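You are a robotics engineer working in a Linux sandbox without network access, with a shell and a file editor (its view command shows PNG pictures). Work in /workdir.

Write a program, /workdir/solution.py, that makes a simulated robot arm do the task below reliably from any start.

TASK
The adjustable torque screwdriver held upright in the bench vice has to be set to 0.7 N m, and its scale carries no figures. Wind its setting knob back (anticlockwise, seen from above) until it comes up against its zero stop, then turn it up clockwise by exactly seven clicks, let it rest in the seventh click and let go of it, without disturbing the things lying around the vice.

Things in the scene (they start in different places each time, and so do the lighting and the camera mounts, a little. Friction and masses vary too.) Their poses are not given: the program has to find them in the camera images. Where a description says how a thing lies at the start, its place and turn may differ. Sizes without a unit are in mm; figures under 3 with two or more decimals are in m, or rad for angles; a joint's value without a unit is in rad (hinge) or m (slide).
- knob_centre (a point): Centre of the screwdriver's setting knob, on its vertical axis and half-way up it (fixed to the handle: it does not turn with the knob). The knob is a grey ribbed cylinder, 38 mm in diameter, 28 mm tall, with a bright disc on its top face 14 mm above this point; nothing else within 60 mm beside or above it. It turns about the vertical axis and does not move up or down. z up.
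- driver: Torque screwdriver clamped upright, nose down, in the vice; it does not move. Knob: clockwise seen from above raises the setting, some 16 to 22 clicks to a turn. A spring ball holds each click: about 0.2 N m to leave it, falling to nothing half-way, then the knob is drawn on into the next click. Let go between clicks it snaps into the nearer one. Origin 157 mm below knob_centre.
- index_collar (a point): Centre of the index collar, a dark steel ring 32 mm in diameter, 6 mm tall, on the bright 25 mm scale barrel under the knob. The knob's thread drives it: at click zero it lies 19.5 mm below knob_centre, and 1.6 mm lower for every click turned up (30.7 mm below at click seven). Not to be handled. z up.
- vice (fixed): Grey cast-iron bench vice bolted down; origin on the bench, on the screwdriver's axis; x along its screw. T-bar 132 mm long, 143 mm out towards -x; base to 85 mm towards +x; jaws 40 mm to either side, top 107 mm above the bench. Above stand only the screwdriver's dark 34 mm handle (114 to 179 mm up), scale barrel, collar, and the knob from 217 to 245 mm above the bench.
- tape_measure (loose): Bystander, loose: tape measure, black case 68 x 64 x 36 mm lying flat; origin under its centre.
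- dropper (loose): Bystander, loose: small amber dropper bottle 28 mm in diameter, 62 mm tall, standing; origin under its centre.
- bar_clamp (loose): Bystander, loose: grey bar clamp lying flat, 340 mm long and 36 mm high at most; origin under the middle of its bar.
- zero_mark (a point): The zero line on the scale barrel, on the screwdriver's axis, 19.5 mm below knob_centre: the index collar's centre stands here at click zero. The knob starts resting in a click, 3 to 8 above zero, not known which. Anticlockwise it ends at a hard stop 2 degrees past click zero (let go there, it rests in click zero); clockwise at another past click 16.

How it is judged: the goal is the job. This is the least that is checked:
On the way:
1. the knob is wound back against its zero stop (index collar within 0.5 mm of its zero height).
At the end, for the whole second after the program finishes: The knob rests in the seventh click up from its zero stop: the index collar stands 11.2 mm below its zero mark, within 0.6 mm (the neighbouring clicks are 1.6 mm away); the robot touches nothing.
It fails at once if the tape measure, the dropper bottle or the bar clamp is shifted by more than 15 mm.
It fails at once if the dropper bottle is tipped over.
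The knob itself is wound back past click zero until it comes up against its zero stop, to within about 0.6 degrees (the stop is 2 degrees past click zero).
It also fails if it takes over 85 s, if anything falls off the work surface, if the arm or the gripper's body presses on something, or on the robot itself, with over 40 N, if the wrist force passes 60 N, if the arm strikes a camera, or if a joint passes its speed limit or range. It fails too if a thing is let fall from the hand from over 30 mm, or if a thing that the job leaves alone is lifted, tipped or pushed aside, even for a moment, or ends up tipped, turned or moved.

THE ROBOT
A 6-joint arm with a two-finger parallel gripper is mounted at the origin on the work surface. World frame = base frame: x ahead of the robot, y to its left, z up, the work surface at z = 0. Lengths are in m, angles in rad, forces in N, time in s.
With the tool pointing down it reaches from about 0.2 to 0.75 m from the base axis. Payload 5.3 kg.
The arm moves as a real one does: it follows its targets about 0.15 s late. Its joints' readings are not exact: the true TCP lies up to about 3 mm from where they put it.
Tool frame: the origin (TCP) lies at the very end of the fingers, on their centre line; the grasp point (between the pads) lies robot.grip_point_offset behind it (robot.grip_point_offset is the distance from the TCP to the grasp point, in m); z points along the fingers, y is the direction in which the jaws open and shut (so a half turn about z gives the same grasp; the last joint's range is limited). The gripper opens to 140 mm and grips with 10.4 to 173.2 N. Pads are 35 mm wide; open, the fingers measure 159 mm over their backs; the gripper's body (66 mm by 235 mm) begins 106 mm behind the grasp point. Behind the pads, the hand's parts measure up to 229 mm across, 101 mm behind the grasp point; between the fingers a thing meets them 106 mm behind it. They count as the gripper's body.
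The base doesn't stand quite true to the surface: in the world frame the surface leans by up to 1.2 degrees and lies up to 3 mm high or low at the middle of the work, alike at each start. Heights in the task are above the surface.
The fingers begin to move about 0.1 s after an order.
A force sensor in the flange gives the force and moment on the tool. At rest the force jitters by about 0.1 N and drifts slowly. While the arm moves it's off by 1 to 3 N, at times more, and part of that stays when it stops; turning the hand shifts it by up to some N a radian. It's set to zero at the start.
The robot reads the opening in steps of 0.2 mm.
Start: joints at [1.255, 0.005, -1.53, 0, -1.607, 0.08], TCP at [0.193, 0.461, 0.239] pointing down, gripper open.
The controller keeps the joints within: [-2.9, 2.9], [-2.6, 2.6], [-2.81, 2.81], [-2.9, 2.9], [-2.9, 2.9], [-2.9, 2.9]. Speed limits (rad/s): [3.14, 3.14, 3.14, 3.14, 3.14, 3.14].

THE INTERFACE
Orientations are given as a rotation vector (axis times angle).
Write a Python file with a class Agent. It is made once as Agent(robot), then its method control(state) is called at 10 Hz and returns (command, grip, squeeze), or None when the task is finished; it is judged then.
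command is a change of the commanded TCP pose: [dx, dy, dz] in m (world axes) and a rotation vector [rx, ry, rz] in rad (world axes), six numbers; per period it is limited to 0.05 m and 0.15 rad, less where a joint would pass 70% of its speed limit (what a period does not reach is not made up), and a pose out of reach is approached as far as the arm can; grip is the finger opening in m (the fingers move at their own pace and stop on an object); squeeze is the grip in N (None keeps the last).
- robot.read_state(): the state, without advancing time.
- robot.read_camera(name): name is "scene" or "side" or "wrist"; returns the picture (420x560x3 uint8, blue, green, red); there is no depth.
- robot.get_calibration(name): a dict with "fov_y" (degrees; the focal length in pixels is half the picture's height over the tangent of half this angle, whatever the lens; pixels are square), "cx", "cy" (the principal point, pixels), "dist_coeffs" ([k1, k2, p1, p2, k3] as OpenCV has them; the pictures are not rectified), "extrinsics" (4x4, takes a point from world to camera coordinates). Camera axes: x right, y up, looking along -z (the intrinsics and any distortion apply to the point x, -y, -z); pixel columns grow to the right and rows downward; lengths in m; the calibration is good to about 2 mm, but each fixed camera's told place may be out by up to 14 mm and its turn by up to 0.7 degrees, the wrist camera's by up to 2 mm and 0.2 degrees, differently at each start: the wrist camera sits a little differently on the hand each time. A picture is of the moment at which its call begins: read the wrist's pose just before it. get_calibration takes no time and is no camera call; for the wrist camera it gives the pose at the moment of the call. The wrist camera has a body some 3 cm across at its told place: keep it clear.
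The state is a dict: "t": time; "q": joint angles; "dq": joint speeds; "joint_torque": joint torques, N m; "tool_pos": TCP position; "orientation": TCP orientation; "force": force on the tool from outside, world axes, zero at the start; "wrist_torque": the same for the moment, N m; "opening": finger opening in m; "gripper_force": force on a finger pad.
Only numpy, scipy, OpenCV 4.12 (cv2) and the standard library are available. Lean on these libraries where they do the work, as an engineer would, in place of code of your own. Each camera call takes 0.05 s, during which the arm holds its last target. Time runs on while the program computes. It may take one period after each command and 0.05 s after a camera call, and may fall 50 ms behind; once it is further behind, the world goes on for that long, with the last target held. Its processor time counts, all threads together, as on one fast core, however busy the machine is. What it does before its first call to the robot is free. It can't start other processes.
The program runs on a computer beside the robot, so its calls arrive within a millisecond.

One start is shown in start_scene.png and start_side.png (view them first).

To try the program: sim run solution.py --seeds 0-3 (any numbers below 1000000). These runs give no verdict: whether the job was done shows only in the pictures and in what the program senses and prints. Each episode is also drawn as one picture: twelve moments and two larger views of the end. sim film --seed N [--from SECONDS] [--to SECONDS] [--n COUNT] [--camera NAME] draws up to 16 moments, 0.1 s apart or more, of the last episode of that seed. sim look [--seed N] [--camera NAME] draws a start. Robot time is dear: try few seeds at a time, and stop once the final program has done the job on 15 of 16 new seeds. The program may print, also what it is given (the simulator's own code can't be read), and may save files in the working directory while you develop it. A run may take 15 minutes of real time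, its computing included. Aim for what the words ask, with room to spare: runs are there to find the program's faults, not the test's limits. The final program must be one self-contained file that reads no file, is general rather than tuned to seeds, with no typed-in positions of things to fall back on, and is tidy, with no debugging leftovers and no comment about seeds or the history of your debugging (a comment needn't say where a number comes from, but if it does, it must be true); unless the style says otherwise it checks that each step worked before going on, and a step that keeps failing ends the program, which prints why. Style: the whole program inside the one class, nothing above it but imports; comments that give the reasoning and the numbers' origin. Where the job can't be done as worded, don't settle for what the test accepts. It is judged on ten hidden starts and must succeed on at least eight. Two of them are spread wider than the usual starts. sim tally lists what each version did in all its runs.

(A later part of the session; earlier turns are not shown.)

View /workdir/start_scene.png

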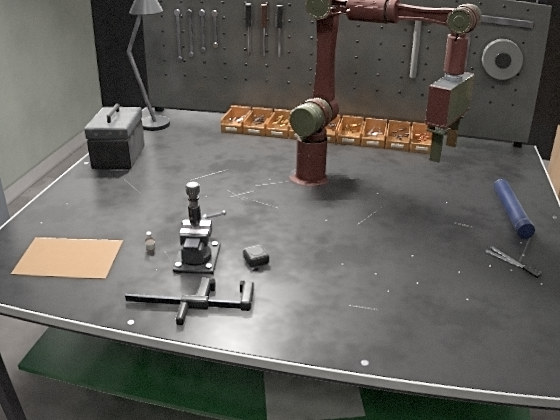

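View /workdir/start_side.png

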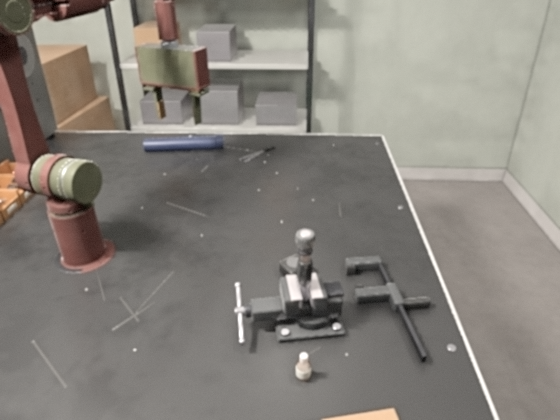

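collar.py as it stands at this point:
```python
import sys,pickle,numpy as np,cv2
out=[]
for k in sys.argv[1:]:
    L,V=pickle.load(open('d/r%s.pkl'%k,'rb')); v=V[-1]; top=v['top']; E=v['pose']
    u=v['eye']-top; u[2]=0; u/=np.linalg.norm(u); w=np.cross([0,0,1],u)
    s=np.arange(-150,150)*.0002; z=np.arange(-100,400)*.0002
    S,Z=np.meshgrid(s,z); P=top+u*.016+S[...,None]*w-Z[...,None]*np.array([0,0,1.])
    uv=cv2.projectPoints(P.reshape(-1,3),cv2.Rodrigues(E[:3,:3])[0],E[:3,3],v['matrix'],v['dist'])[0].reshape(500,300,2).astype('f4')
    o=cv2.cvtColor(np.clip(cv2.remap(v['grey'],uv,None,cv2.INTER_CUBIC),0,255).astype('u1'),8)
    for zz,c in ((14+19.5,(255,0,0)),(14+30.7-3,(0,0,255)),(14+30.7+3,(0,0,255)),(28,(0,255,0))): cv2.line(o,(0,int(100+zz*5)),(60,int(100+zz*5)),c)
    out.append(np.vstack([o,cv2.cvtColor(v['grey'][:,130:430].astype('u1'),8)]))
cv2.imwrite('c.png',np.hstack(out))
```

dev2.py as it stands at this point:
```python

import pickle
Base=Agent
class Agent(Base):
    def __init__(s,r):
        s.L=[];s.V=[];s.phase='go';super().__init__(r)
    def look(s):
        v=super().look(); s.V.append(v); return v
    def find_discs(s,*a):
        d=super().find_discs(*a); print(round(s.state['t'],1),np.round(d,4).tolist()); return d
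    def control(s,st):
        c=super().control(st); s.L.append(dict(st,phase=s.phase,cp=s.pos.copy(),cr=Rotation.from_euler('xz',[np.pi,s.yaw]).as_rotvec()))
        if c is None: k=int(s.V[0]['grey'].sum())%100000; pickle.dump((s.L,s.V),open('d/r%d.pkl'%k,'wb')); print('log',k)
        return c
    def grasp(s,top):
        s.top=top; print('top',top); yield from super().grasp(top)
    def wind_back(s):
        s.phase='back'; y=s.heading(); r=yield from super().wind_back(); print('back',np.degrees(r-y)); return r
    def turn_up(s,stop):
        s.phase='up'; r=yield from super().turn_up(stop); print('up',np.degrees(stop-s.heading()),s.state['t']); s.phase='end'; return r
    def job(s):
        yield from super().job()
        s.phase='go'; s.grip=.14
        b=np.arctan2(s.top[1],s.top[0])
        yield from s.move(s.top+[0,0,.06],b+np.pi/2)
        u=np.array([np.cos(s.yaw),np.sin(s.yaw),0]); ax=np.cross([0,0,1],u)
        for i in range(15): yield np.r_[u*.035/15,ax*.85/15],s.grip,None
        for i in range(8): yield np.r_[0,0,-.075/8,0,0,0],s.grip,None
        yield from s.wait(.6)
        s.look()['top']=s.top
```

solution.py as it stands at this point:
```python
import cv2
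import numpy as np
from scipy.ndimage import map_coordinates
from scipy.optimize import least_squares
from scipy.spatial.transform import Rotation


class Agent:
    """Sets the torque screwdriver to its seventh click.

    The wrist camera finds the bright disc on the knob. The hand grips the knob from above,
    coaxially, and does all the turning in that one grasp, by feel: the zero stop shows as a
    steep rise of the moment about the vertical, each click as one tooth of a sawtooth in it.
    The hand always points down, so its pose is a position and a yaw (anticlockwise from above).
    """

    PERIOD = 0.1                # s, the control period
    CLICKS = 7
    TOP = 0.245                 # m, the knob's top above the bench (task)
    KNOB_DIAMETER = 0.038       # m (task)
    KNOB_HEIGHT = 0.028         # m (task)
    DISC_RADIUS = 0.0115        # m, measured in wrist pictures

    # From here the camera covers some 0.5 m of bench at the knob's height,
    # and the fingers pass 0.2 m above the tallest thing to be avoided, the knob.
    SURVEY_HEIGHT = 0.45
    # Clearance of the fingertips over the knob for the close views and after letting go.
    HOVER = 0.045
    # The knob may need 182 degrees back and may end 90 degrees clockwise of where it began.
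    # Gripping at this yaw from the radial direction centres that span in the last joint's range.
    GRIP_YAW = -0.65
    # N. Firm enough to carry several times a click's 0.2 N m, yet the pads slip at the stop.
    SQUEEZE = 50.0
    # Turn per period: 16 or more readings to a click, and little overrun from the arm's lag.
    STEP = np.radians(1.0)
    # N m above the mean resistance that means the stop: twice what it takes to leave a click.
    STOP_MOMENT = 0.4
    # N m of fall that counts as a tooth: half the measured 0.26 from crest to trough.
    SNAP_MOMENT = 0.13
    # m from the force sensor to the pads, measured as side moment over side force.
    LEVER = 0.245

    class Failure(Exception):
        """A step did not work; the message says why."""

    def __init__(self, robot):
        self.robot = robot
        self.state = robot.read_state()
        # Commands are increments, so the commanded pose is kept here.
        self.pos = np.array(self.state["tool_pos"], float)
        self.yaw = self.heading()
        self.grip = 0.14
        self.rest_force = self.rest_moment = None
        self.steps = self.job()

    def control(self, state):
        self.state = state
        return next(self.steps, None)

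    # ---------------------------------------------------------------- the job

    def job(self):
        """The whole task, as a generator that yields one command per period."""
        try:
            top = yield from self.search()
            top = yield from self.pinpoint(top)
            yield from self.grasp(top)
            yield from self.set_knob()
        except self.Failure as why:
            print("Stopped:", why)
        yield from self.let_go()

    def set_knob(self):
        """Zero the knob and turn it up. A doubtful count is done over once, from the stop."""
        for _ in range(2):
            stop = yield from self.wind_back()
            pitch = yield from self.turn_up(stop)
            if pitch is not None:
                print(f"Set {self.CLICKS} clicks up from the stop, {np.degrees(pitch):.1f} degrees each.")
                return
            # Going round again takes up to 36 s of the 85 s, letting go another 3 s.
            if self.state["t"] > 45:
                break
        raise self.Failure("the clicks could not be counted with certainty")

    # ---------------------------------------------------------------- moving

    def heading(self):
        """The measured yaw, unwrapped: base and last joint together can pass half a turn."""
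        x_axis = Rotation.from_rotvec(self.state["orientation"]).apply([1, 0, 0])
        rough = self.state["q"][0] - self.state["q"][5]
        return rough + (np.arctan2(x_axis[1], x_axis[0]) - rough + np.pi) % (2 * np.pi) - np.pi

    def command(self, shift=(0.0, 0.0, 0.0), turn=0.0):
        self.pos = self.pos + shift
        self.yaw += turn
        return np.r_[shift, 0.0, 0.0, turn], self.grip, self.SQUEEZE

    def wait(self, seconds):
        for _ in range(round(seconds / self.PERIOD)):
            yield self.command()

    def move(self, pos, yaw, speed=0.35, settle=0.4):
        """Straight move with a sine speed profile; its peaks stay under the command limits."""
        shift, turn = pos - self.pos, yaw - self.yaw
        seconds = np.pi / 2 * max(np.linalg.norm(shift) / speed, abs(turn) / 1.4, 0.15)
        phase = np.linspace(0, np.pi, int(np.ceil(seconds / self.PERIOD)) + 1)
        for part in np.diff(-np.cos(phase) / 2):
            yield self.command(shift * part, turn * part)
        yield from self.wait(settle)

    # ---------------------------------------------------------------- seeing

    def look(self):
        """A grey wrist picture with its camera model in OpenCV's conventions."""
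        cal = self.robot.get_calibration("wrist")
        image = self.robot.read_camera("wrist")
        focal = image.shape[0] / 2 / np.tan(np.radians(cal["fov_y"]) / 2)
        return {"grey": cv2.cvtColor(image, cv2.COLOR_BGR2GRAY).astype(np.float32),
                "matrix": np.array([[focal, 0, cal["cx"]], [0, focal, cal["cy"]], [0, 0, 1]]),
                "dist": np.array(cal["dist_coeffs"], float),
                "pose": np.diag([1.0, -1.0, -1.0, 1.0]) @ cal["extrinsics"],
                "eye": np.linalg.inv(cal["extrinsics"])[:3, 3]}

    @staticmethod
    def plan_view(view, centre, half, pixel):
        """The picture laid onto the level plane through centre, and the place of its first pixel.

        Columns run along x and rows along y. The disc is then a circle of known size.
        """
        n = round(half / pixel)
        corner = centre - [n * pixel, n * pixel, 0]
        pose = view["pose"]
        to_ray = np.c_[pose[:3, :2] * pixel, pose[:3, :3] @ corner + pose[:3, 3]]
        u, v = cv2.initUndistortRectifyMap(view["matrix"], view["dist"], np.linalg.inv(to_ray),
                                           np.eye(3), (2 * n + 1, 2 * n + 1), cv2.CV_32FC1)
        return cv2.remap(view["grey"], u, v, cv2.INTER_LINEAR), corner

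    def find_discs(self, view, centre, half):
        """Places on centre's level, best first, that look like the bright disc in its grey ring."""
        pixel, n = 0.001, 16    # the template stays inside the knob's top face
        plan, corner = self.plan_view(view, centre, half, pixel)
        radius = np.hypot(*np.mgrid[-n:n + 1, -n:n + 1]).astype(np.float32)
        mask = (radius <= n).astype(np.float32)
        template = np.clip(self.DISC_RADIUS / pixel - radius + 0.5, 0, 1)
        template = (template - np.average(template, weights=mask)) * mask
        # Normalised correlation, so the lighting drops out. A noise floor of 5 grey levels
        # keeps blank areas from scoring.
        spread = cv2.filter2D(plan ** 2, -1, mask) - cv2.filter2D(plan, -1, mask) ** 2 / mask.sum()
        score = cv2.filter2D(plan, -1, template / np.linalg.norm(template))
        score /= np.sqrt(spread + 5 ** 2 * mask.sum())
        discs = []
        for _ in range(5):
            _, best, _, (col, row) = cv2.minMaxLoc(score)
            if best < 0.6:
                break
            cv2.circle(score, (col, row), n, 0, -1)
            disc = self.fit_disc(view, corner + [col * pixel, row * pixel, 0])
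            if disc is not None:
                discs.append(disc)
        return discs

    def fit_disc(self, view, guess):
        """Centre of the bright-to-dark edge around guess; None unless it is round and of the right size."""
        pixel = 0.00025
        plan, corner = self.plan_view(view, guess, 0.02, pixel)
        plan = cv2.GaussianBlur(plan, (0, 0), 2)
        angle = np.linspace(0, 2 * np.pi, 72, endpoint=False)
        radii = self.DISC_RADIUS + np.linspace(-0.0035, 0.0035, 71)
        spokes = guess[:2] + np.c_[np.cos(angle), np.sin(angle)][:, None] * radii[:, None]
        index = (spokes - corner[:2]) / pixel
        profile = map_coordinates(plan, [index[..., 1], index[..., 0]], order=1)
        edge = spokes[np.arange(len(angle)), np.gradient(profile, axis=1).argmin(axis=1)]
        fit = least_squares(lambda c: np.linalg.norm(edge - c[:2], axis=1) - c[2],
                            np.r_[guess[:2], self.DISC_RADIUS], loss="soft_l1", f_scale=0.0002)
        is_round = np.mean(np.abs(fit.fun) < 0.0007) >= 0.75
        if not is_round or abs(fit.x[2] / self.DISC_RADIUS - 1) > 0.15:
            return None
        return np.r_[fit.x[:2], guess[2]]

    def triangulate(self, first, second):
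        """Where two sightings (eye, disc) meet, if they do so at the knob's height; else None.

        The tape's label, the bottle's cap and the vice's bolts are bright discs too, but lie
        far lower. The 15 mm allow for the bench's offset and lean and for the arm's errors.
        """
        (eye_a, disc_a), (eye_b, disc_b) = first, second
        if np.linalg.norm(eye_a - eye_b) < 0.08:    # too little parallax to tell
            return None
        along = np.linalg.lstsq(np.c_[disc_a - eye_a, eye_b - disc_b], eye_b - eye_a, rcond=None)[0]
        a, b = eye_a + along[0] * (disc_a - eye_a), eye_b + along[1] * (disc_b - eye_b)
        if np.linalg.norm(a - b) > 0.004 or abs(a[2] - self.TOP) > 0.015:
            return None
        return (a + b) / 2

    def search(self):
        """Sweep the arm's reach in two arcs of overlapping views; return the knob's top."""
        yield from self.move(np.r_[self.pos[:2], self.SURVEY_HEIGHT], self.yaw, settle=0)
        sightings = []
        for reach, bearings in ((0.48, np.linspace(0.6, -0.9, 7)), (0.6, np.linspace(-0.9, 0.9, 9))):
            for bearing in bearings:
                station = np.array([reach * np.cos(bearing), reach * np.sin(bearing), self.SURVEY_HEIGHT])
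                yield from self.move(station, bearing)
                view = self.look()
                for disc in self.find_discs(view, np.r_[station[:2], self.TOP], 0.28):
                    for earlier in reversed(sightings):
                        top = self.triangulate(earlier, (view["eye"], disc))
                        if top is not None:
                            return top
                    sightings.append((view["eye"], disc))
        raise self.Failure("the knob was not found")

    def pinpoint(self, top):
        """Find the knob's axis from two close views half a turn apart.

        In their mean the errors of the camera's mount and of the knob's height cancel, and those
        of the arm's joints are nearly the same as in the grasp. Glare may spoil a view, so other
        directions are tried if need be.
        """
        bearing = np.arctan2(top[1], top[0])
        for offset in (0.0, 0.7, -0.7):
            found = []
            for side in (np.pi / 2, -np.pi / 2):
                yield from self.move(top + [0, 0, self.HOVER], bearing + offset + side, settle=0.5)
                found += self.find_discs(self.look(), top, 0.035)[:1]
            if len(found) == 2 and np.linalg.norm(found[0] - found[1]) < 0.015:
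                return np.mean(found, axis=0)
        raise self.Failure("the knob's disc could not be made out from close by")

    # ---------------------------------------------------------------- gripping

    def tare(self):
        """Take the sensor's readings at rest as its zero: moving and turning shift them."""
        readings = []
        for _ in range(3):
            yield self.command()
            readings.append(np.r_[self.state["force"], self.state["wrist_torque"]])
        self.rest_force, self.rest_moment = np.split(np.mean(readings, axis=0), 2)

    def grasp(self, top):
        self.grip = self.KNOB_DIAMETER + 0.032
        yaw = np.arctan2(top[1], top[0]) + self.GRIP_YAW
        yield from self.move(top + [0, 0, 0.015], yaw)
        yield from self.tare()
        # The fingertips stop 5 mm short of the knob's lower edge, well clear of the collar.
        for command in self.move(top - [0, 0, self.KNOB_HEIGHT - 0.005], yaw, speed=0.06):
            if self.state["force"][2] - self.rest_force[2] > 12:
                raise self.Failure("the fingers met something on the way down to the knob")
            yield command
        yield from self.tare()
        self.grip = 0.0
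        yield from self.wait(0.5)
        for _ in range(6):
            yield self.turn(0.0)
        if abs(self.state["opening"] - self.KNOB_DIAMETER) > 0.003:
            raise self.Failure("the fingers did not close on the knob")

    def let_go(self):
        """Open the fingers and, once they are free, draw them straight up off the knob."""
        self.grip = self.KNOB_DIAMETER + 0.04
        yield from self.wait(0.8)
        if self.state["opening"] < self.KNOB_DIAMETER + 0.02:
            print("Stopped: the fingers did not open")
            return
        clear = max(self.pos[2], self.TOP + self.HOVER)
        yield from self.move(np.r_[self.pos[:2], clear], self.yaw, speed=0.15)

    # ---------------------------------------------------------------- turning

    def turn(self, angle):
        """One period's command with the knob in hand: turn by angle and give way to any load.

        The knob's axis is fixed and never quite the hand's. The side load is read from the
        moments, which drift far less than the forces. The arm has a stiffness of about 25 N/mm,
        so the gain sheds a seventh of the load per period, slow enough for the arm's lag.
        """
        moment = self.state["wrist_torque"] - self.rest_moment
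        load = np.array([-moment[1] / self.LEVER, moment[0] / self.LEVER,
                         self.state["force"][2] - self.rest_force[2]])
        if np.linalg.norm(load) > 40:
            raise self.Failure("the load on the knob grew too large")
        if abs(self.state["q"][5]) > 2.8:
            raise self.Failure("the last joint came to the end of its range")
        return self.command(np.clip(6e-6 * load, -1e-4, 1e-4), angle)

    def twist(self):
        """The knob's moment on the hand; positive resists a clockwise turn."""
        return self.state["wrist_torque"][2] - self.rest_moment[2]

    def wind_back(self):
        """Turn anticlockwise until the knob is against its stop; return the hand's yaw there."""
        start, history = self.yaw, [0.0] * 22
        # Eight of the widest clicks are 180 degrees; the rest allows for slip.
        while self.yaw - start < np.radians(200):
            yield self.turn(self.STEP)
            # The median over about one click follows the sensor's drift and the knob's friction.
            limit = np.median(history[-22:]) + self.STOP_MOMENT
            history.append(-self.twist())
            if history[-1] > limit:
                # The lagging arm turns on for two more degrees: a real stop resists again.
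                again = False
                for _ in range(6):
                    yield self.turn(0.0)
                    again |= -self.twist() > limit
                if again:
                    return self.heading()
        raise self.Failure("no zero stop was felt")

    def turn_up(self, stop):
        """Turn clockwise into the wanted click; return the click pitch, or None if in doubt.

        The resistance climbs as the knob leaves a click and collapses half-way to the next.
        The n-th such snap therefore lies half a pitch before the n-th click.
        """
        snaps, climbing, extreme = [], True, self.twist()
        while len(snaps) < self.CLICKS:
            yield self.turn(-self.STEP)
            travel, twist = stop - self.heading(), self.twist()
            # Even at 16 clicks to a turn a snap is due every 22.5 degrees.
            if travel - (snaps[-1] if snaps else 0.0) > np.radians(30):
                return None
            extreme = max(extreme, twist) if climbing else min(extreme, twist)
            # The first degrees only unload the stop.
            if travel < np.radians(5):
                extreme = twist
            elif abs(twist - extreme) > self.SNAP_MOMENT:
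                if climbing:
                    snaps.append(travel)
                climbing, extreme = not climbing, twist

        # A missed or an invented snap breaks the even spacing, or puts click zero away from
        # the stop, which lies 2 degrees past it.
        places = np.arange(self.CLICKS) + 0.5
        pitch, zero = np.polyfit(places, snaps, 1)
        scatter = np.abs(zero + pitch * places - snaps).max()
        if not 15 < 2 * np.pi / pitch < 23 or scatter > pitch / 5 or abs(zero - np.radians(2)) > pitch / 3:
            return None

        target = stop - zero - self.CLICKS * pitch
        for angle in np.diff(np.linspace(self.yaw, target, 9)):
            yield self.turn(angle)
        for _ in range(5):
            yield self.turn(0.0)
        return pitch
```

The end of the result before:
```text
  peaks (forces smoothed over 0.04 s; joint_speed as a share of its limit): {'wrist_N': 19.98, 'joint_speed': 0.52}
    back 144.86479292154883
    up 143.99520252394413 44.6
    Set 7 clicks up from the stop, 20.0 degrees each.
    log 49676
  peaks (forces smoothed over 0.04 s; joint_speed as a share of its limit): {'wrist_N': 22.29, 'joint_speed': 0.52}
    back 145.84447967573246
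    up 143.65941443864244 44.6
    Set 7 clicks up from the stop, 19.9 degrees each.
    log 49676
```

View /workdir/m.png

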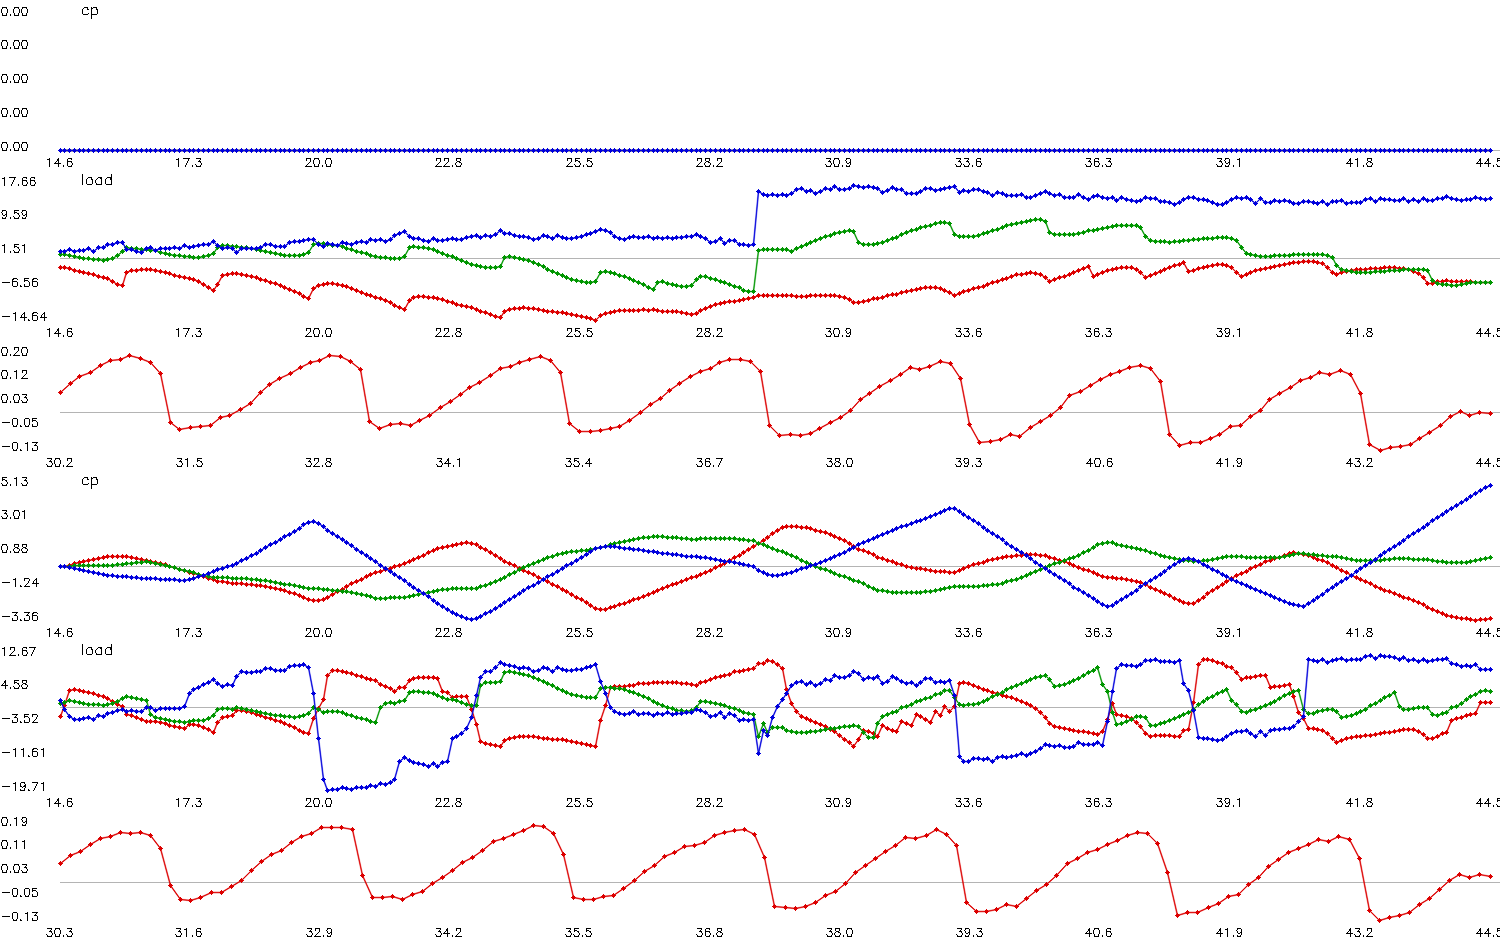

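```bash
cd /workdir; python3 - <<'E'
s=open('solution.py').read()
def rep(a,b):
    global s
    assert s.count(a)==1,a
    s=s.replace(a,b)
rep('''give way to any load.

        The knob's axis is fixed and never quite the hand's. The side load is read from the
        moments, which drift far less than the forces. The arm has a stiffness of about 25 N/mm,
        so the gain sheds a seventh of the load per period, slow enough for the arm's lag.
''','''give way to a high load.

        The knob's axis is fixed and never quite the hand's. The side load is read from the
        moments, which drift far less than the forces. Up to about 15 N the load hardly answers
        to small shifts and giving way only makes the hand wander, so just the excess is used.
''')
rep('''        return self.command(np.clip(6e-6 * load, -1e-4, 1e-4), angle)''','''        excess = load - np.clip(load, -15, 15)
        return self.command(1e-5 * excess, angle)''')
rep('''            yield self.command(shift * part, turn * part)
        yield from self.wait(settle)
''','''            yield self.command(shift * part, turn * part)
        if settle:
            yield from self.wait(settle)
            # What the controller cut from a command is not made up: go on from where the arm is.
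            self.pos, self.yaw = np.array(self.state["tool_pos"], float), self.heading()
''')
rep('''            yield self.turn(0.0)
        return pitch
''','''            yield self.turn(0.0)
        # Let go this close to the click, the spring ball seats the knob in it.
        return pitch if abs(self.heading() - target) < pitch / 8 else None
''')
rep('''        yield from self.wait(0.5)
        for _ in range(6):
            yield self.turn(0.0)
''','''        yield from self.wait(1.0)
''')
open('solution.py','w').write(s)
E
sed 's/((0.48, np.linspace(0.6, -0.9, 7)), (0.6, np.linspace(-0.9, 0.9, 9)))/((0.48, [-0.9]), (0.6, np.linspace(-0.9, 0.9, 9)))/' solution.py > t.py; cat dev2.py >> t.py; sed -i "s/print(round(s.state\['t'\],1),/print(round(s.state['t'],1),s.state['tool_pos'].round(3),s.state['q'].round(2),/" t.py; sim run t.py --seeds 5
```

```text
seed 5: ran (57.65 s)
  peaks (forces smoothed over 0.04 s; joint_speed as a share of its limit): {'wrist_N': 16.57, 'joint_speed': 0.44}
  printed:
    5.2 [ 0.298 -0.375  0.451] [-0.82  0.1  -0.99  0.   -2.06  0.08] []
    6.2 [ 0.374 -0.471  0.45 ] [-0.83  0.49 -0.5   0.   -2.16  0.07] []
    7.4 [ 0.466 -0.374  0.451] [-0.61  0.48 -0.51  0.   -2.16  0.07] []
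    8.6 [ 0.543 -0.262  0.449] [-0.38  0.49 -0.49  0.   -2.16  0.07] []
    9.7 [ 0.584 -0.134  0.451] [-0.16  0.48 -0.5   0.   -2.16  0.07] [[0.6029, -0.0058, 0.245], [0.5767, -0.1291, 0.245]]
    10.8 [ 0.601 -0.     0.449] [ 0.07  0.48 -0.5   0.   -2.16  0.07] [[0.603, -0.0058, 0.245]]
    13.2 [ 0.603 -0.005  0.29 ] [ 0.06  0.29 -1.11  0.   -1.74 -1.5 ] [[0.6046, -0.0007, 0.2449]]
    17.4 [ 0.603 -0.006  0.29 ] [ 0.06  0.29 -1.11  0.   -1.74  1.64] [[0.599, -0.0047, 0.2449]]
    top [ 0.60180663 -0.00274501  0.24488737]
    back 104.89635738426821
    up 142.0952785610753 47.7
    Set 7 clicks up from the stop, 19.7 degrees each.
    log 24996
seed 5 drawn, picture: /workdir/pics/film_9_5.png
1 run
```

```bash
cd /workdir; python3 plot.py 24996; python3 collar.py 24996
```

View /workdir/m.png

View /workdir/c.png

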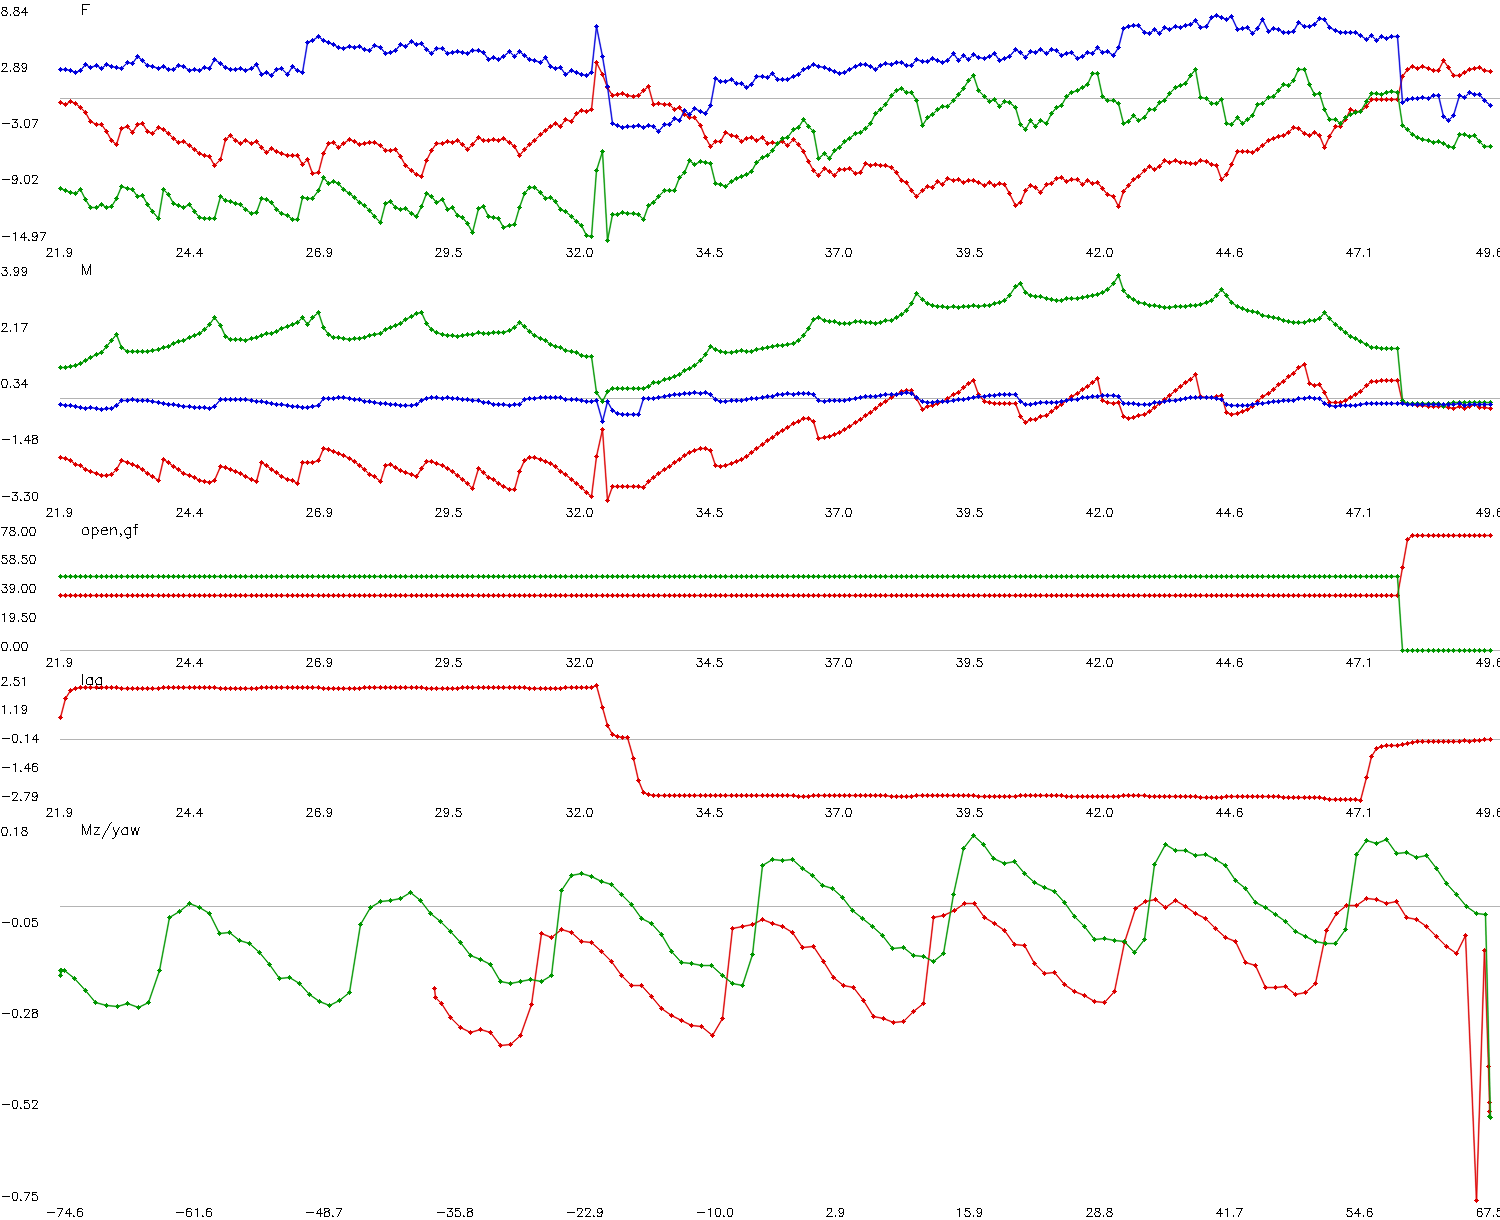

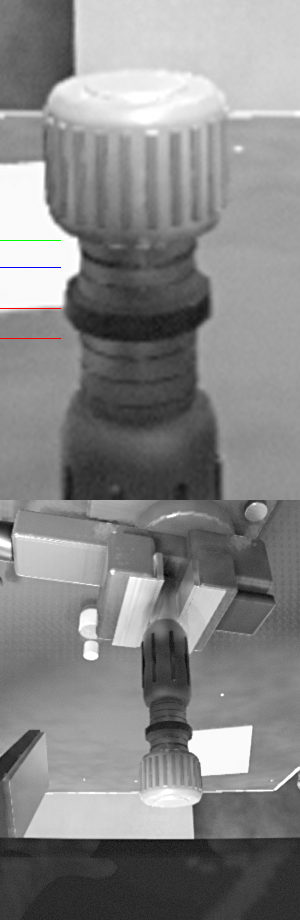

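```bash
cd /workdir; python3 - <<'E'
s=open('solution.py').read()
def rep(a,b):
    global s
    assert s.count(a)==1,a
    s=s.replace(a,b)
rep("SQUEEZE = 50.0","SQUEEZE = 60.0")
rep('''    # N m above the mean resistance that means the stop: twice what it takes to leave a click.
    STOP_MOMENT = 0.4
''','''    # N m above the mean resistance that means the stop. A click's crest stands some 0.15 above
    # that mean, and pads slipping at the stop peak at 0.6 or more.
    STOP_MOMENT = 0.32
''')
rep('''            history.append(-self.twist())
            if history[-1] > limit:
                # The lagging arm turns on for two more degrees: a real stop resists again.
                again = False
                for _ in range(6):
                    yield self.turn(0.0)
                    again |= -self.twist() > limit
                if again:
                    return self.heading()
''','''            if -self.twist() <= limit:
                history.append(-self.twist())
                continue
            # The lagging arm turns on for two more degrees, so a real stop resists again,
            # though not at every reading: the pads stick and slip.
            again = False
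            for _ in range(6):
                yield self.turn(0.0)
                again |= -self.twist() > limit
            if again:
                print(f"Zero stop felt after {np.degrees(self.yaw - start):.0f} degrees.")
                return self.heading()
''')
open('solution.py','w').write(s)
E
cat solution.py dev2.py > t.py; sim run t.py --seeds 5-7 | tee o.txt; K=$(awk '/ log /{print $2}' o.txt); python3 collar.py $K; python3 -c "
import sys,pickle,numpy as np
for k in sys.argv[1:]:
    L,V=pickle.load(open('d/r%s.pkl'%k,'rb')); m=np.array([l['wrist_torque'][2] for l in L if l['phase']=='back']); print(np.round(m[-11:]-np.median(m[-30:-8]),2))" $K
```

View /workdir/c.png

```text
seed 5: ran (51.3 s)
  peaks (forces smoothed over 0.04 s; joint_speed as a share of its limit): {'wrist_N': 17.74, 'joint_speed': 0.46}
  printed:
    2.7 []
    3.8 [[0.6035, -0.0067, 0.245]]
    4.8 [[0.6032, -0.0065, 0.245]]
    7.0 [[0.6045, -0.0004, 0.246]]
    11.2 [[0.5991, -0.0051, 0.246]]
    top [ 0.60179807 -0.00277861  0.24595668]
    Zero stop felt after 104 degrees.
    back 103.9708579198116
    up 142.8471987631249 41.45
    Set 7 clicks up from the stop, 19.9 degrees each.
    log 2152
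seed 6: ran (49.35 s)
  peaks (forces smoothed over 0.04 s; joint_speed as a share of its limit): {'wrist_N': 21.93, 'joint_speed': 0.44}
  printed:
    2.7 []
    3.8 []
    4.8 [[0.6109, -0.0759, 0.245]]
    5.8 [[0.6103, -0.0749, 0.245]]
    8.2 [[0.6139, -0.0712, 0.2479]]
    12.3 [[0.6084, -0.0721, 0.2479]]
    top [ 0.61111213 -0.07166051  0.24794895]
    Zero stop felt after 65 degrees.
    back 64.9929422483999
    up 142.21378731337228 38.7
    Set 7 clicks up from the stop, 20.0 degrees each.
    log 28918
seed 7: ran (53.85 s)
  peaks (forces smoothed over 0.04 s; joint_speed as a share of its limit): {'wrist_N': 24.87, 'joint_speed': 0.44}
  printed:
    2.7 [[0.57, 0.2468, 0.245]]
    3.8 [[0.5689, 0.2474, 0.245], [0.5423, 0.126, 0.245]]
    6.2 [[0.5698, 0.2513, 0.2478]]
    10.3 [[0.567, 0.2486, 0.2478]]
    top [0.56839968 0.24990683 0.24776954]
    Zero stop felt after 145 degrees.
    back 144.9892827725159
    up 143.92348604752536 44.8
    Set 7 clicks up from the stop, 20.0 degrees each.
    log 66532
seed 5 drawn, picture: /workdir/pics/film_12_5.png
seed 6 drawn, picture: /workdir/pics/film_12_6.png
seed 7 drawn, picture: /workdir/pics/film_12_7.png
3 run
[ 0.02 -0.   -0.03 -0.05 -0.06 -1.06 -0.03 -0.38 -0.49 -0.54 -0.55]
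[ 0.01 -0.   -0.03 -0.05 -0.09 -0.65 -1.53 -0.03 -0.07 -0.07 -0.08]
[ 0.05  0.04  0.   -0.02 -0.04 -0.68 -1.07 -0.05 -0.08 -0.09 -0.11]
```

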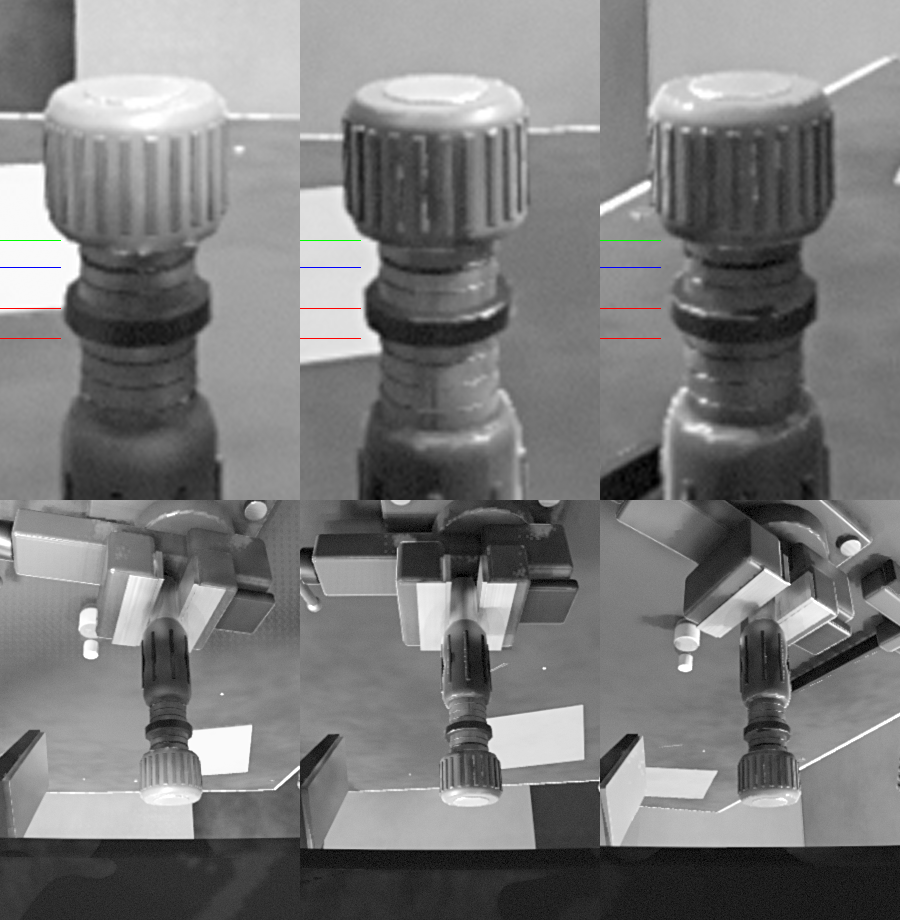

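```bash
cd /workdir; python3 - <<'E'
s=open('solution.py').read()
def rep(a,b):
    global s
    assert s.count(a)==1,a
    s=s.replace(a,b)
rep("start, history = self.yaw, [0.0] * 22","start, history, last_peak = self.yaw, [0.0] * 22, -np.inf")
rep('''            # The lagging arm turns on for two more degrees, so a real stop resists again,
            # though not at every reading: the pads stick and slip.
            again = False
''','''            # One high reading may be a glitch. As the pads stick and slip, a real stop resists
            # again: while the lagging arm runs on, or within the next few degrees.
            again, last_peak = self.yaw - last_peak < np.radians(10), self.yaw
''')
open('solution.py','w').write(s)
E
sim run solution.py --seeds 100-107
```

```text
seed 100: ran (49.55 s)
  peaks (forces smoothed over 0.04 s; joint_speed as a share of its limit): {'wrist_N': 20.46, 'joint_speed': 0.46}
  printed:
    Zero stop felt after 147 degrees.
    Set 7 clicks up from the stop, 19.9 degrees each.
seed 101: ran (45.9 s)
  peaks (forces smoothed over 0.04 s; joint_speed as a share of its limit): {'wrist_N': 14.45, 'joint_speed': 0.44}
  printed:
    Zero stop felt after 104 degrees.
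    Set 7 clicks up from the stop, 19.8 degrees each.
seed 102: ran (47.8 s)
  peaks (forces smoothed over 0.04 s; joint_speed as a share of its limit): {'wrist_N': 20.3, 'joint_speed': 0.49}
  printed:
    Zero stop felt after 147 degrees.
    Set 7 clicks up from the stop, 19.9 degrees each.
seed 103: ran (43.45 s)
  peaks (forces smoothed over 0.04 s; joint_speed as a share of its limit): {'wrist_N': 19.25, 'joint_speed': 0.49}
  printed:
    Zero stop felt after 87 degrees.
    Set 7 clicks up from the stop, 19.9 degrees each.
seed 104: ran (44.75 s)
  peaks (forces smoothed over 0.04 s; joint_speed as a share of its limit): {'wrist_N': 11.9, 'joint_speed': 0.44}
  printed:
    Zero stop felt after 104 degrees.
    Set 7 clicks up from the stop, 19.8 degrees each.
seed 105: ran (44.8 s)
  peaks (forces smoothed over 0.04 s; joint_speed as a share of its limit): {'wrist_N': 22.66, 'joint_speed': 0.43}
  printed:
    Zero stop felt after 106 degrees.
    Set 7 clicks up from the stop, 19.9 degrees each.
seed 106: ran (48.8 s)
  peaks (forces smoothed over 0.04 s; joint_speed as a share of its limit): {'wrist_N': 21.03, 'joint_speed': 0.44}
  printed:
    Zero stop felt after 127 degrees.
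    Set 7 clicks up from the stop, 19.7 degrees each.
seed 107: ran (42.95 s)
  peaks (forces smoothed over 0.04 s; joint_speed as a share of its limit): {'wrist_N': 23.59, 'joint_speed': 0.43}
  printed:
    Zero stop felt after 85 degrees.
    Set 7 clicks up from the stop, 20.0 degrees each.
seed 100 drawn, picture: /workdir/pics/film_20_100.png
seed 101 drawn, picture: /workdir/pics/film_20_101.png
seed 102 drawn, picture: /workdir/pics/film_20_102.png
seed 103 drawn, picture: /workdir/pics/film_20_103.png
seed 104 drawn, picture: /workdir/pics/film_20_104.png
seed 105 drawn, picture: /workdir/pics/film_20_105.png
seed 106 drawn, picture: /workdir/pics/film_20_106.png
seed 107 drawn, picture: /workdir/pics/film_20_107.png
8 run
```

```bash
cd /workdir; sim run solution.py --seeds 108-115 | tee o.txt | grep -v drawn; python3 -c "
import cv2,numpy as np,glob
I=[cv2.resize(cv2.imread(sorted(glob.glob(f'pics/film_*_{s}.png'))[-1])[675:,:600],(400,300)) for s in range(100,116)]
cv2.imwrite('m.png',np.vstack([np.hstack(I[i:i+4]) for i in range(0,16,4)]))"; sim tally
```

View /workdir/m.png

```text
seed 108: ran (44.3 s)
  peaks (forces smoothed over 0.04 s; joint_speed as a share of its limit): {'wrist_N': 20.26, 'joint_speed': 0.49}
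  printed:
    Zero stop felt after 105 degrees.
    Set 7 clicks up from the stop, 19.8 degrees each.
seed 109: ran (48.5 s)
  peaks (forces smoothed over 0.04 s; joint_speed as a share of its limit): {'wrist_N': 20.61, 'joint_speed': 0.46}
  printed:
    Zero stop felt after 146 degrees.
    Set 7 clicks up from the stop, 19.9 degrees each.
seed 110: ran (45.9 s)
  peaks (forces smoothed over 0.04 s; joint_speed as a share of its limit): {'wrist_N': 17.03, 'joint_speed': 0.43}
  printed:
    Zero stop felt after 104 degrees.
    Set 7 clicks up from the stop, 19.9 degrees each.
seed 111: ran (43.7 s)
  peaks (forces smoothed over 0.04 s; joint_speed as a share of its limit): {'wrist_N': 13.28, 'joint_speed': 0.52}
  printed:
    Zero stop felt after 85 degrees.
    Set 7 clicks up from the stop, 19.8 degrees each.
seed 112: ran (42.5 s)
  peaks (forces smoothed over 0.04 s; joint_speed as a share of its limit): {'wrist_N': 15.89, 'joint_speed': 0.46}
  printed:
    Zero stop felt after 85 degrees.
    Set 7 clicks up from the stop, 19.9 degrees each.
seed 113: ran (52.3 s)
  peaks (forces smoothed over 0.04 s; joint_speed as a share of its limit): {'wrist_N': 20.19, 'joint_speed': 0.43}
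  printed:
    Zero stop felt after 144 degrees.
    Set 7 clicks up from the stop, 19.8 degrees each.
seed 114: ran (56.75 s)
  peaks (forces smoothed over 0.04 s; joint_speed as a share of its limit): {'wrist_N': 24.19, 'joint_speed': 0.43}
  printed:
    Zero stop felt after 149 degrees.
    Set 7 clicks up from the stop, 20.0 degrees each.
seed 115: ran (46.75 s)
  peaks (forces smoothed over 0.04 s; joint_speed as a share of its limit): {'wrist_N': 18.05, 'joint_speed': 0.44}
  printed:
    Zero stop felt after 123 degrees.
    Set 7 clicks up from the stop, 19.8 degrees each.
8 run
version 1, probe.py: 2 runs, on seeds 1-2; peak wrist force 4 N, highest fall 0 mm, largest shift of a thing to be left alone 0 mm
version 2, t.py: 1 runs, on seeds 1; peak wrist force 14 N, highest fall 0 mm, largest shift of a thing to be left alone 0 mm
version 3, t.py: 3 runs, on seeds 2-4; peak wrist force 19 N, highest fall 0 mm, largest shift of a thing to be left alone 0 mm
version 4, t.py: 1 runs, on seeds 4; peak wrist force 20 N, highest fall 0 mm, largest shift of a thing to be left alone 0 mm
version 5, t.py: 1 runs, on seeds 4; peak wrist force 22 N, highest fall 0 mm, largest shift of a thing to be left alone 0 mm
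version 6, t.py: 1 runs, on seeds 5; peak wrist force 17 N, highest fall 0 mm, largest shift of a thing to be left alone 0 mm
version 7, t.py: 3 runs, on seeds 5-7; peak wrist force 25 N, highest fall 0 mm, largest shift of a thing to be left alone 0 mm
version 8, solution.py as it stands: 16 runs, on seeds 100-115; peak wrist force 24 N, highest fall 0 mm, largest shift of a thing to be left alone 0 mm
```

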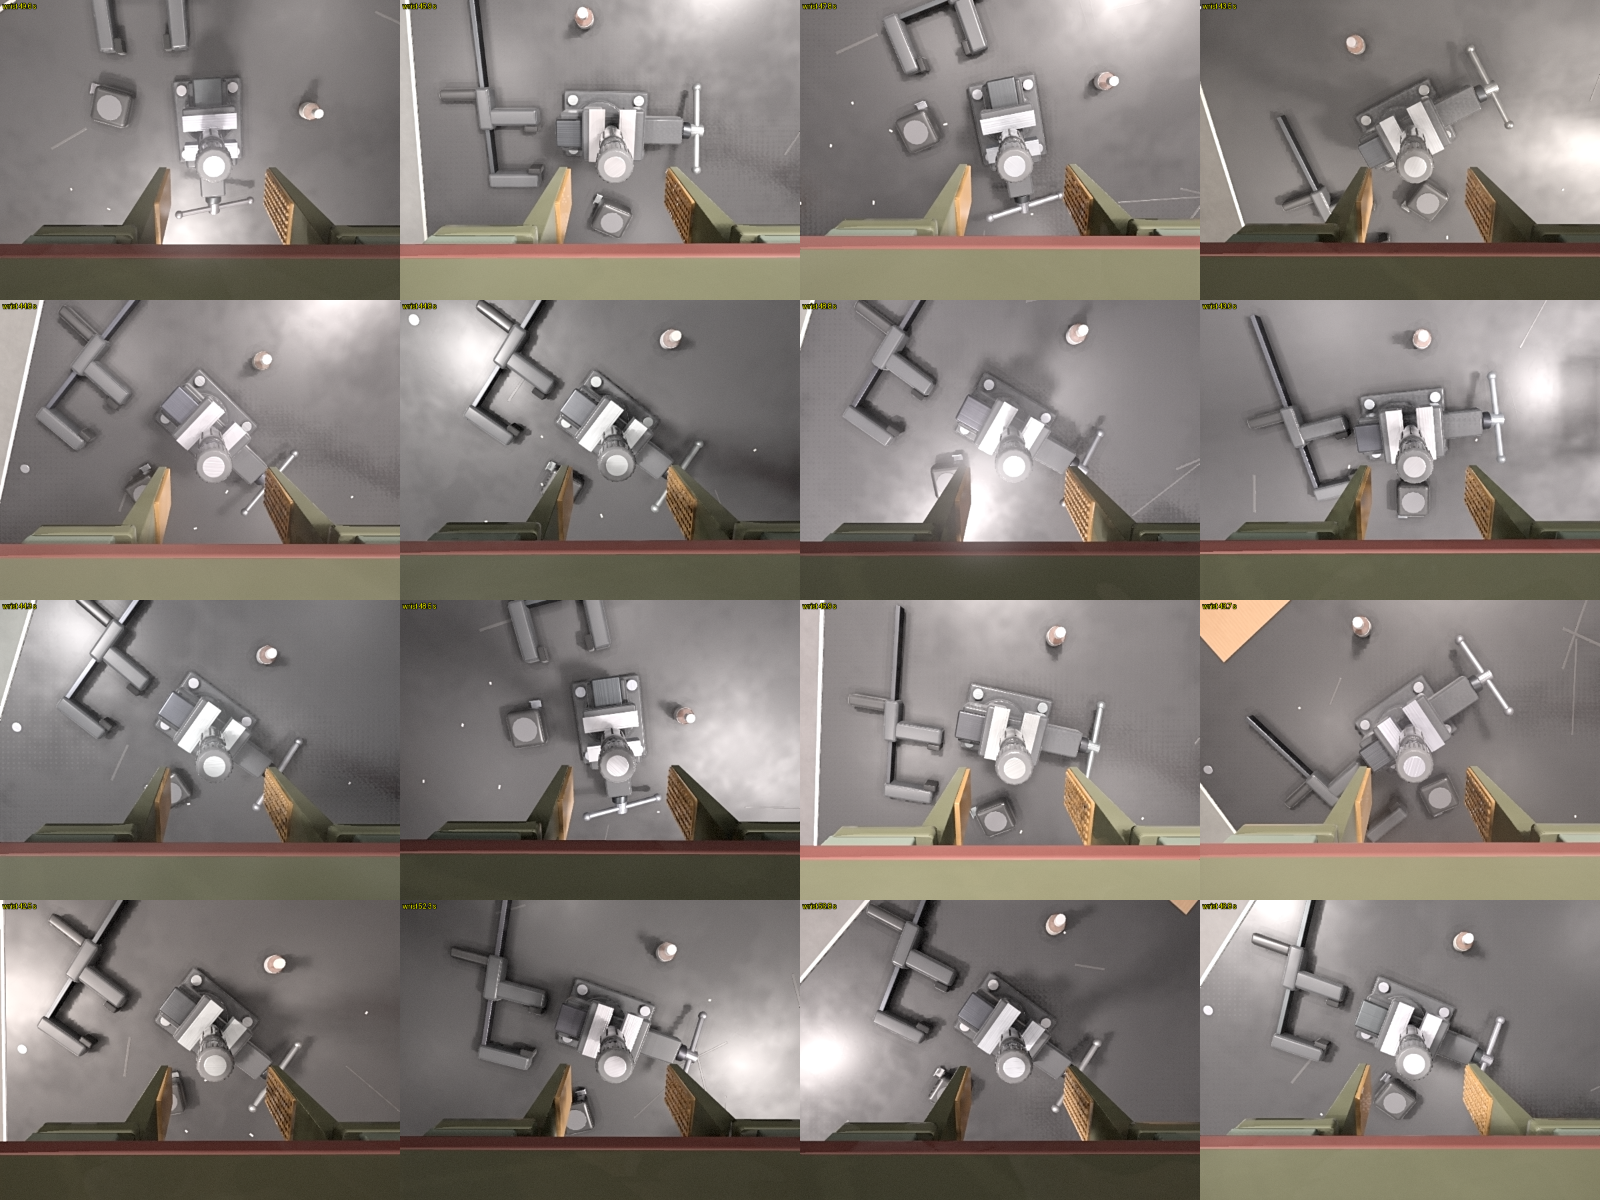

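```bash
cd /workdir; sim film --seed 114 --from 2.7 --to 21 --n 16 --camera wrist | tee o.txt; cp $(grep -o '/workdir/pics/[^ ]*png' o.txt | tail -1) /tmp/f.png; rm -rf d t.py dev1.py dev2.py probe.py plot.py an.py collar.py m.png c.png o.txt __pycache__; ls; sed -n 1,50p solution.py; sed -n '/def turn(self/,/def turn_up/p' solution.py
```

View /tmp/f.png

```text
picture: /workdir/pics/part_0_114.png
pics
solution.py
start_scene.png
start_side.png
import cv2
import numpy as np
from scipy.ndimage import map_coordinates
from scipy.optimize import least_squares
from scipy.spatial.transform import Rotation


class Agent:
    """Sets the torque screwdriver to its seventh click.

    The wrist camera finds the bright disc on the knob. The hand grips the knob from above,
    coaxially, and does all the turning in that one grasp, by feel: the zero stop shows as a
    steep rise of the moment about the vertical, each click as one tooth of a sawtooth in it.
    The hand always points down, so its pose is a position and a yaw (anticlockwise from above).
    """

    PERIOD = 0.1                # s, the control period
    CLICKS = 7
    TOP = 0.245                 # m, the knob's top above the bench (task)
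    KNOB_DIAMETER = 0.038       # m (task)
    KNOB_HEIGHT = 0.028         # m (task)
    DISC_RADIUS = 0.0115        # m, measured in wrist pictures

    # From here the camera covers some 0.5 m of bench at the knob's height,
    # and the fingers pass 0.2 m above the tallest thing to be avoided, the knob.
    SURVEY_HEIGHT = 0.45
    # Clearance of the fingertips over the knob for the close views and after letting go.
    HOVER = 0.045
    # The knob may need 182 degrees back and may end 90 degrees clockwise of where it began.
    # Gripping at this yaw from the radial direction centres that span in the last joint's range.
    GRIP_YAW = -0.65
    # N. Firm enough to carry several times a click's 0.2 N m, yet the pads slip at the stop.
    SQUEEZE = 60.0
    # Turn per period: 16 or more readings to a click, and little overrun from the arm's lag.
    STEP = np.radians(1.0)
    # N m above the mean resistance that means the stop. A click's crest stands some 0.15 above
    # that mean, and pads slipping at the stop peak at 0.6 or more.
    STOP_MOMENT = 0.32
    # N m of fall that counts as a tooth: half the measured 0.26 from crest to trough.
    SNAP_MOMENT = 0.13
    # m from the force sensor to the pads, measured as side moment over side force.
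    LEVER = 0.245

    class Failure(Exception):
        """A step did not work; the message says why."""

    def __init__(self, robot):
        self.robot = robot
        self.state = robot.read_state()
        # Commands are increments, so the commanded pose is kept here.
    def turn(self, angle):
        """One period's command with the knob in hand: turn by angle and give way to a high load.

        The knob's axis is fixed and never quite the hand's. The side load is read from the
        moments, which drift far less than the forces. Up to about 15 N the load hardly answers
        to small shifts and giving way only makes the hand wander, so just the excess is used.
        """
        moment = self.state["wrist_torque"] - self.rest_moment
        load = np.array([-moment[1] / self.LEVER, moment[0] / self.LEVER,
                         self.state["force"][2] - self.rest_force[2]])
        if np.linalg.norm(load) > 40:
            raise self.Failure("the load on the knob grew too large")
        if abs(self.state["q"][5]) > 2.8:
            raise self.Failure("the last joint came to the end of its range")
        excess = load - np.clip(load, -15, 15)
        return self.command(1e-5 * excess, angle)

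    def twist(self):
        """The knob's moment on the hand; positive resists a clockwise turn."""
        return self.state["wrist_torque"][2] - self.rest_moment[2]

    def wind_back(self):
        """Turn anticlockwise until the knob is against its stop; return the hand's yaw there."""
        start, history, last_peak = self.yaw, [0.0] * 22, -np.inf
        # Eight of the widest clicks are 180 degrees; the rest allows for slip.
        while self.yaw - start < np.radians(200):
            yield self.turn(self.STEP)
            # The median over about one click follows the sensor's drift and the knob's friction.
            limit = np.median(history[-22:]) + self.STOP_MOMENT
            if -self.twist() <= limit:
                history.append(-self.twist())
                continue
            # One high reading may be a glitch. As the pads stick and slip, a real stop resists
            # again: while the lagging arm runs on, or within the next few degrees.
            again, last_peak = self.yaw - last_peak < np.radians(10), self.yaw
            for _ in range(6):
                yield self.turn(0.0)
                again |= -self.twist() > limit
            if again:
                print(f"Zero stop felt after {np.degrees(self.yaw - start):.0f} degrees.")
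                return self.heading()
        raise self.Failure("no zero stop was felt")

    def turn_up(self, stop):
```

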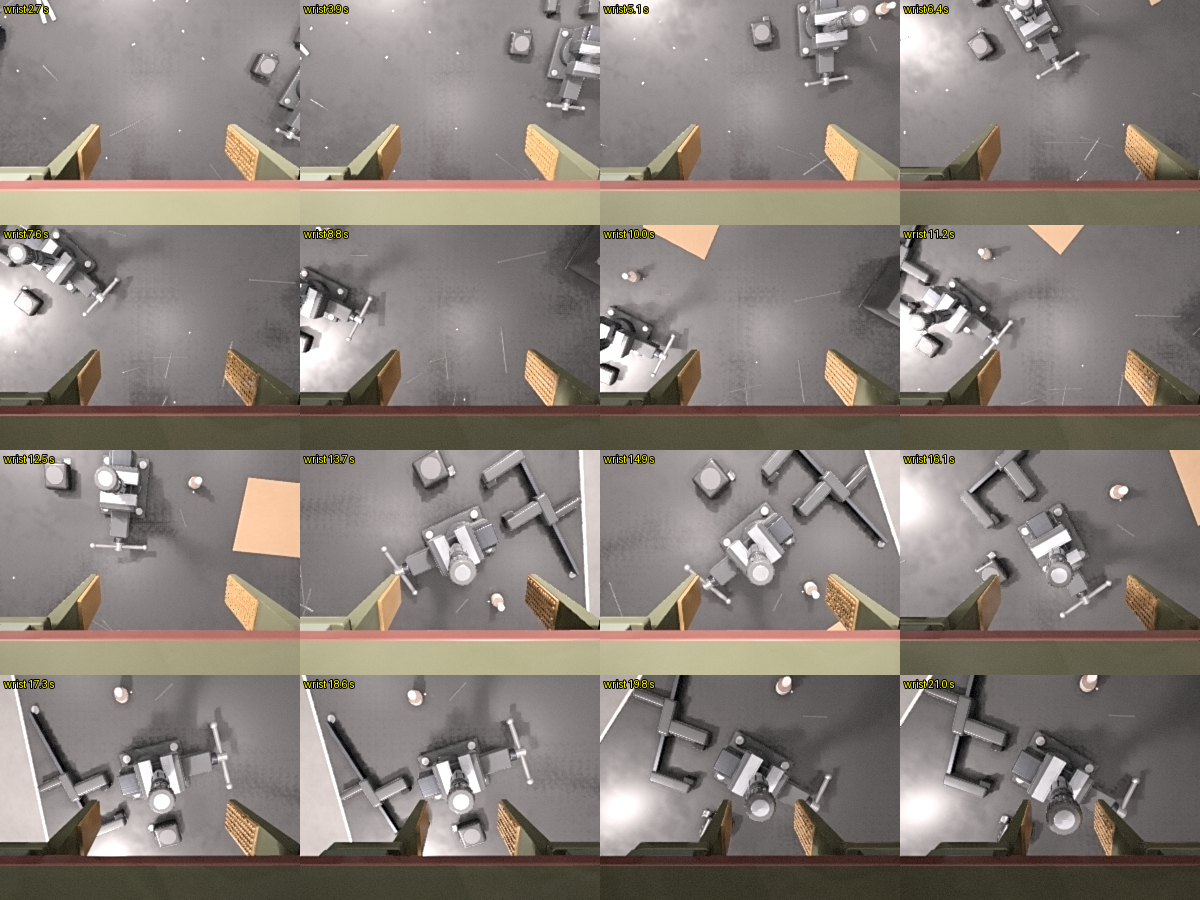

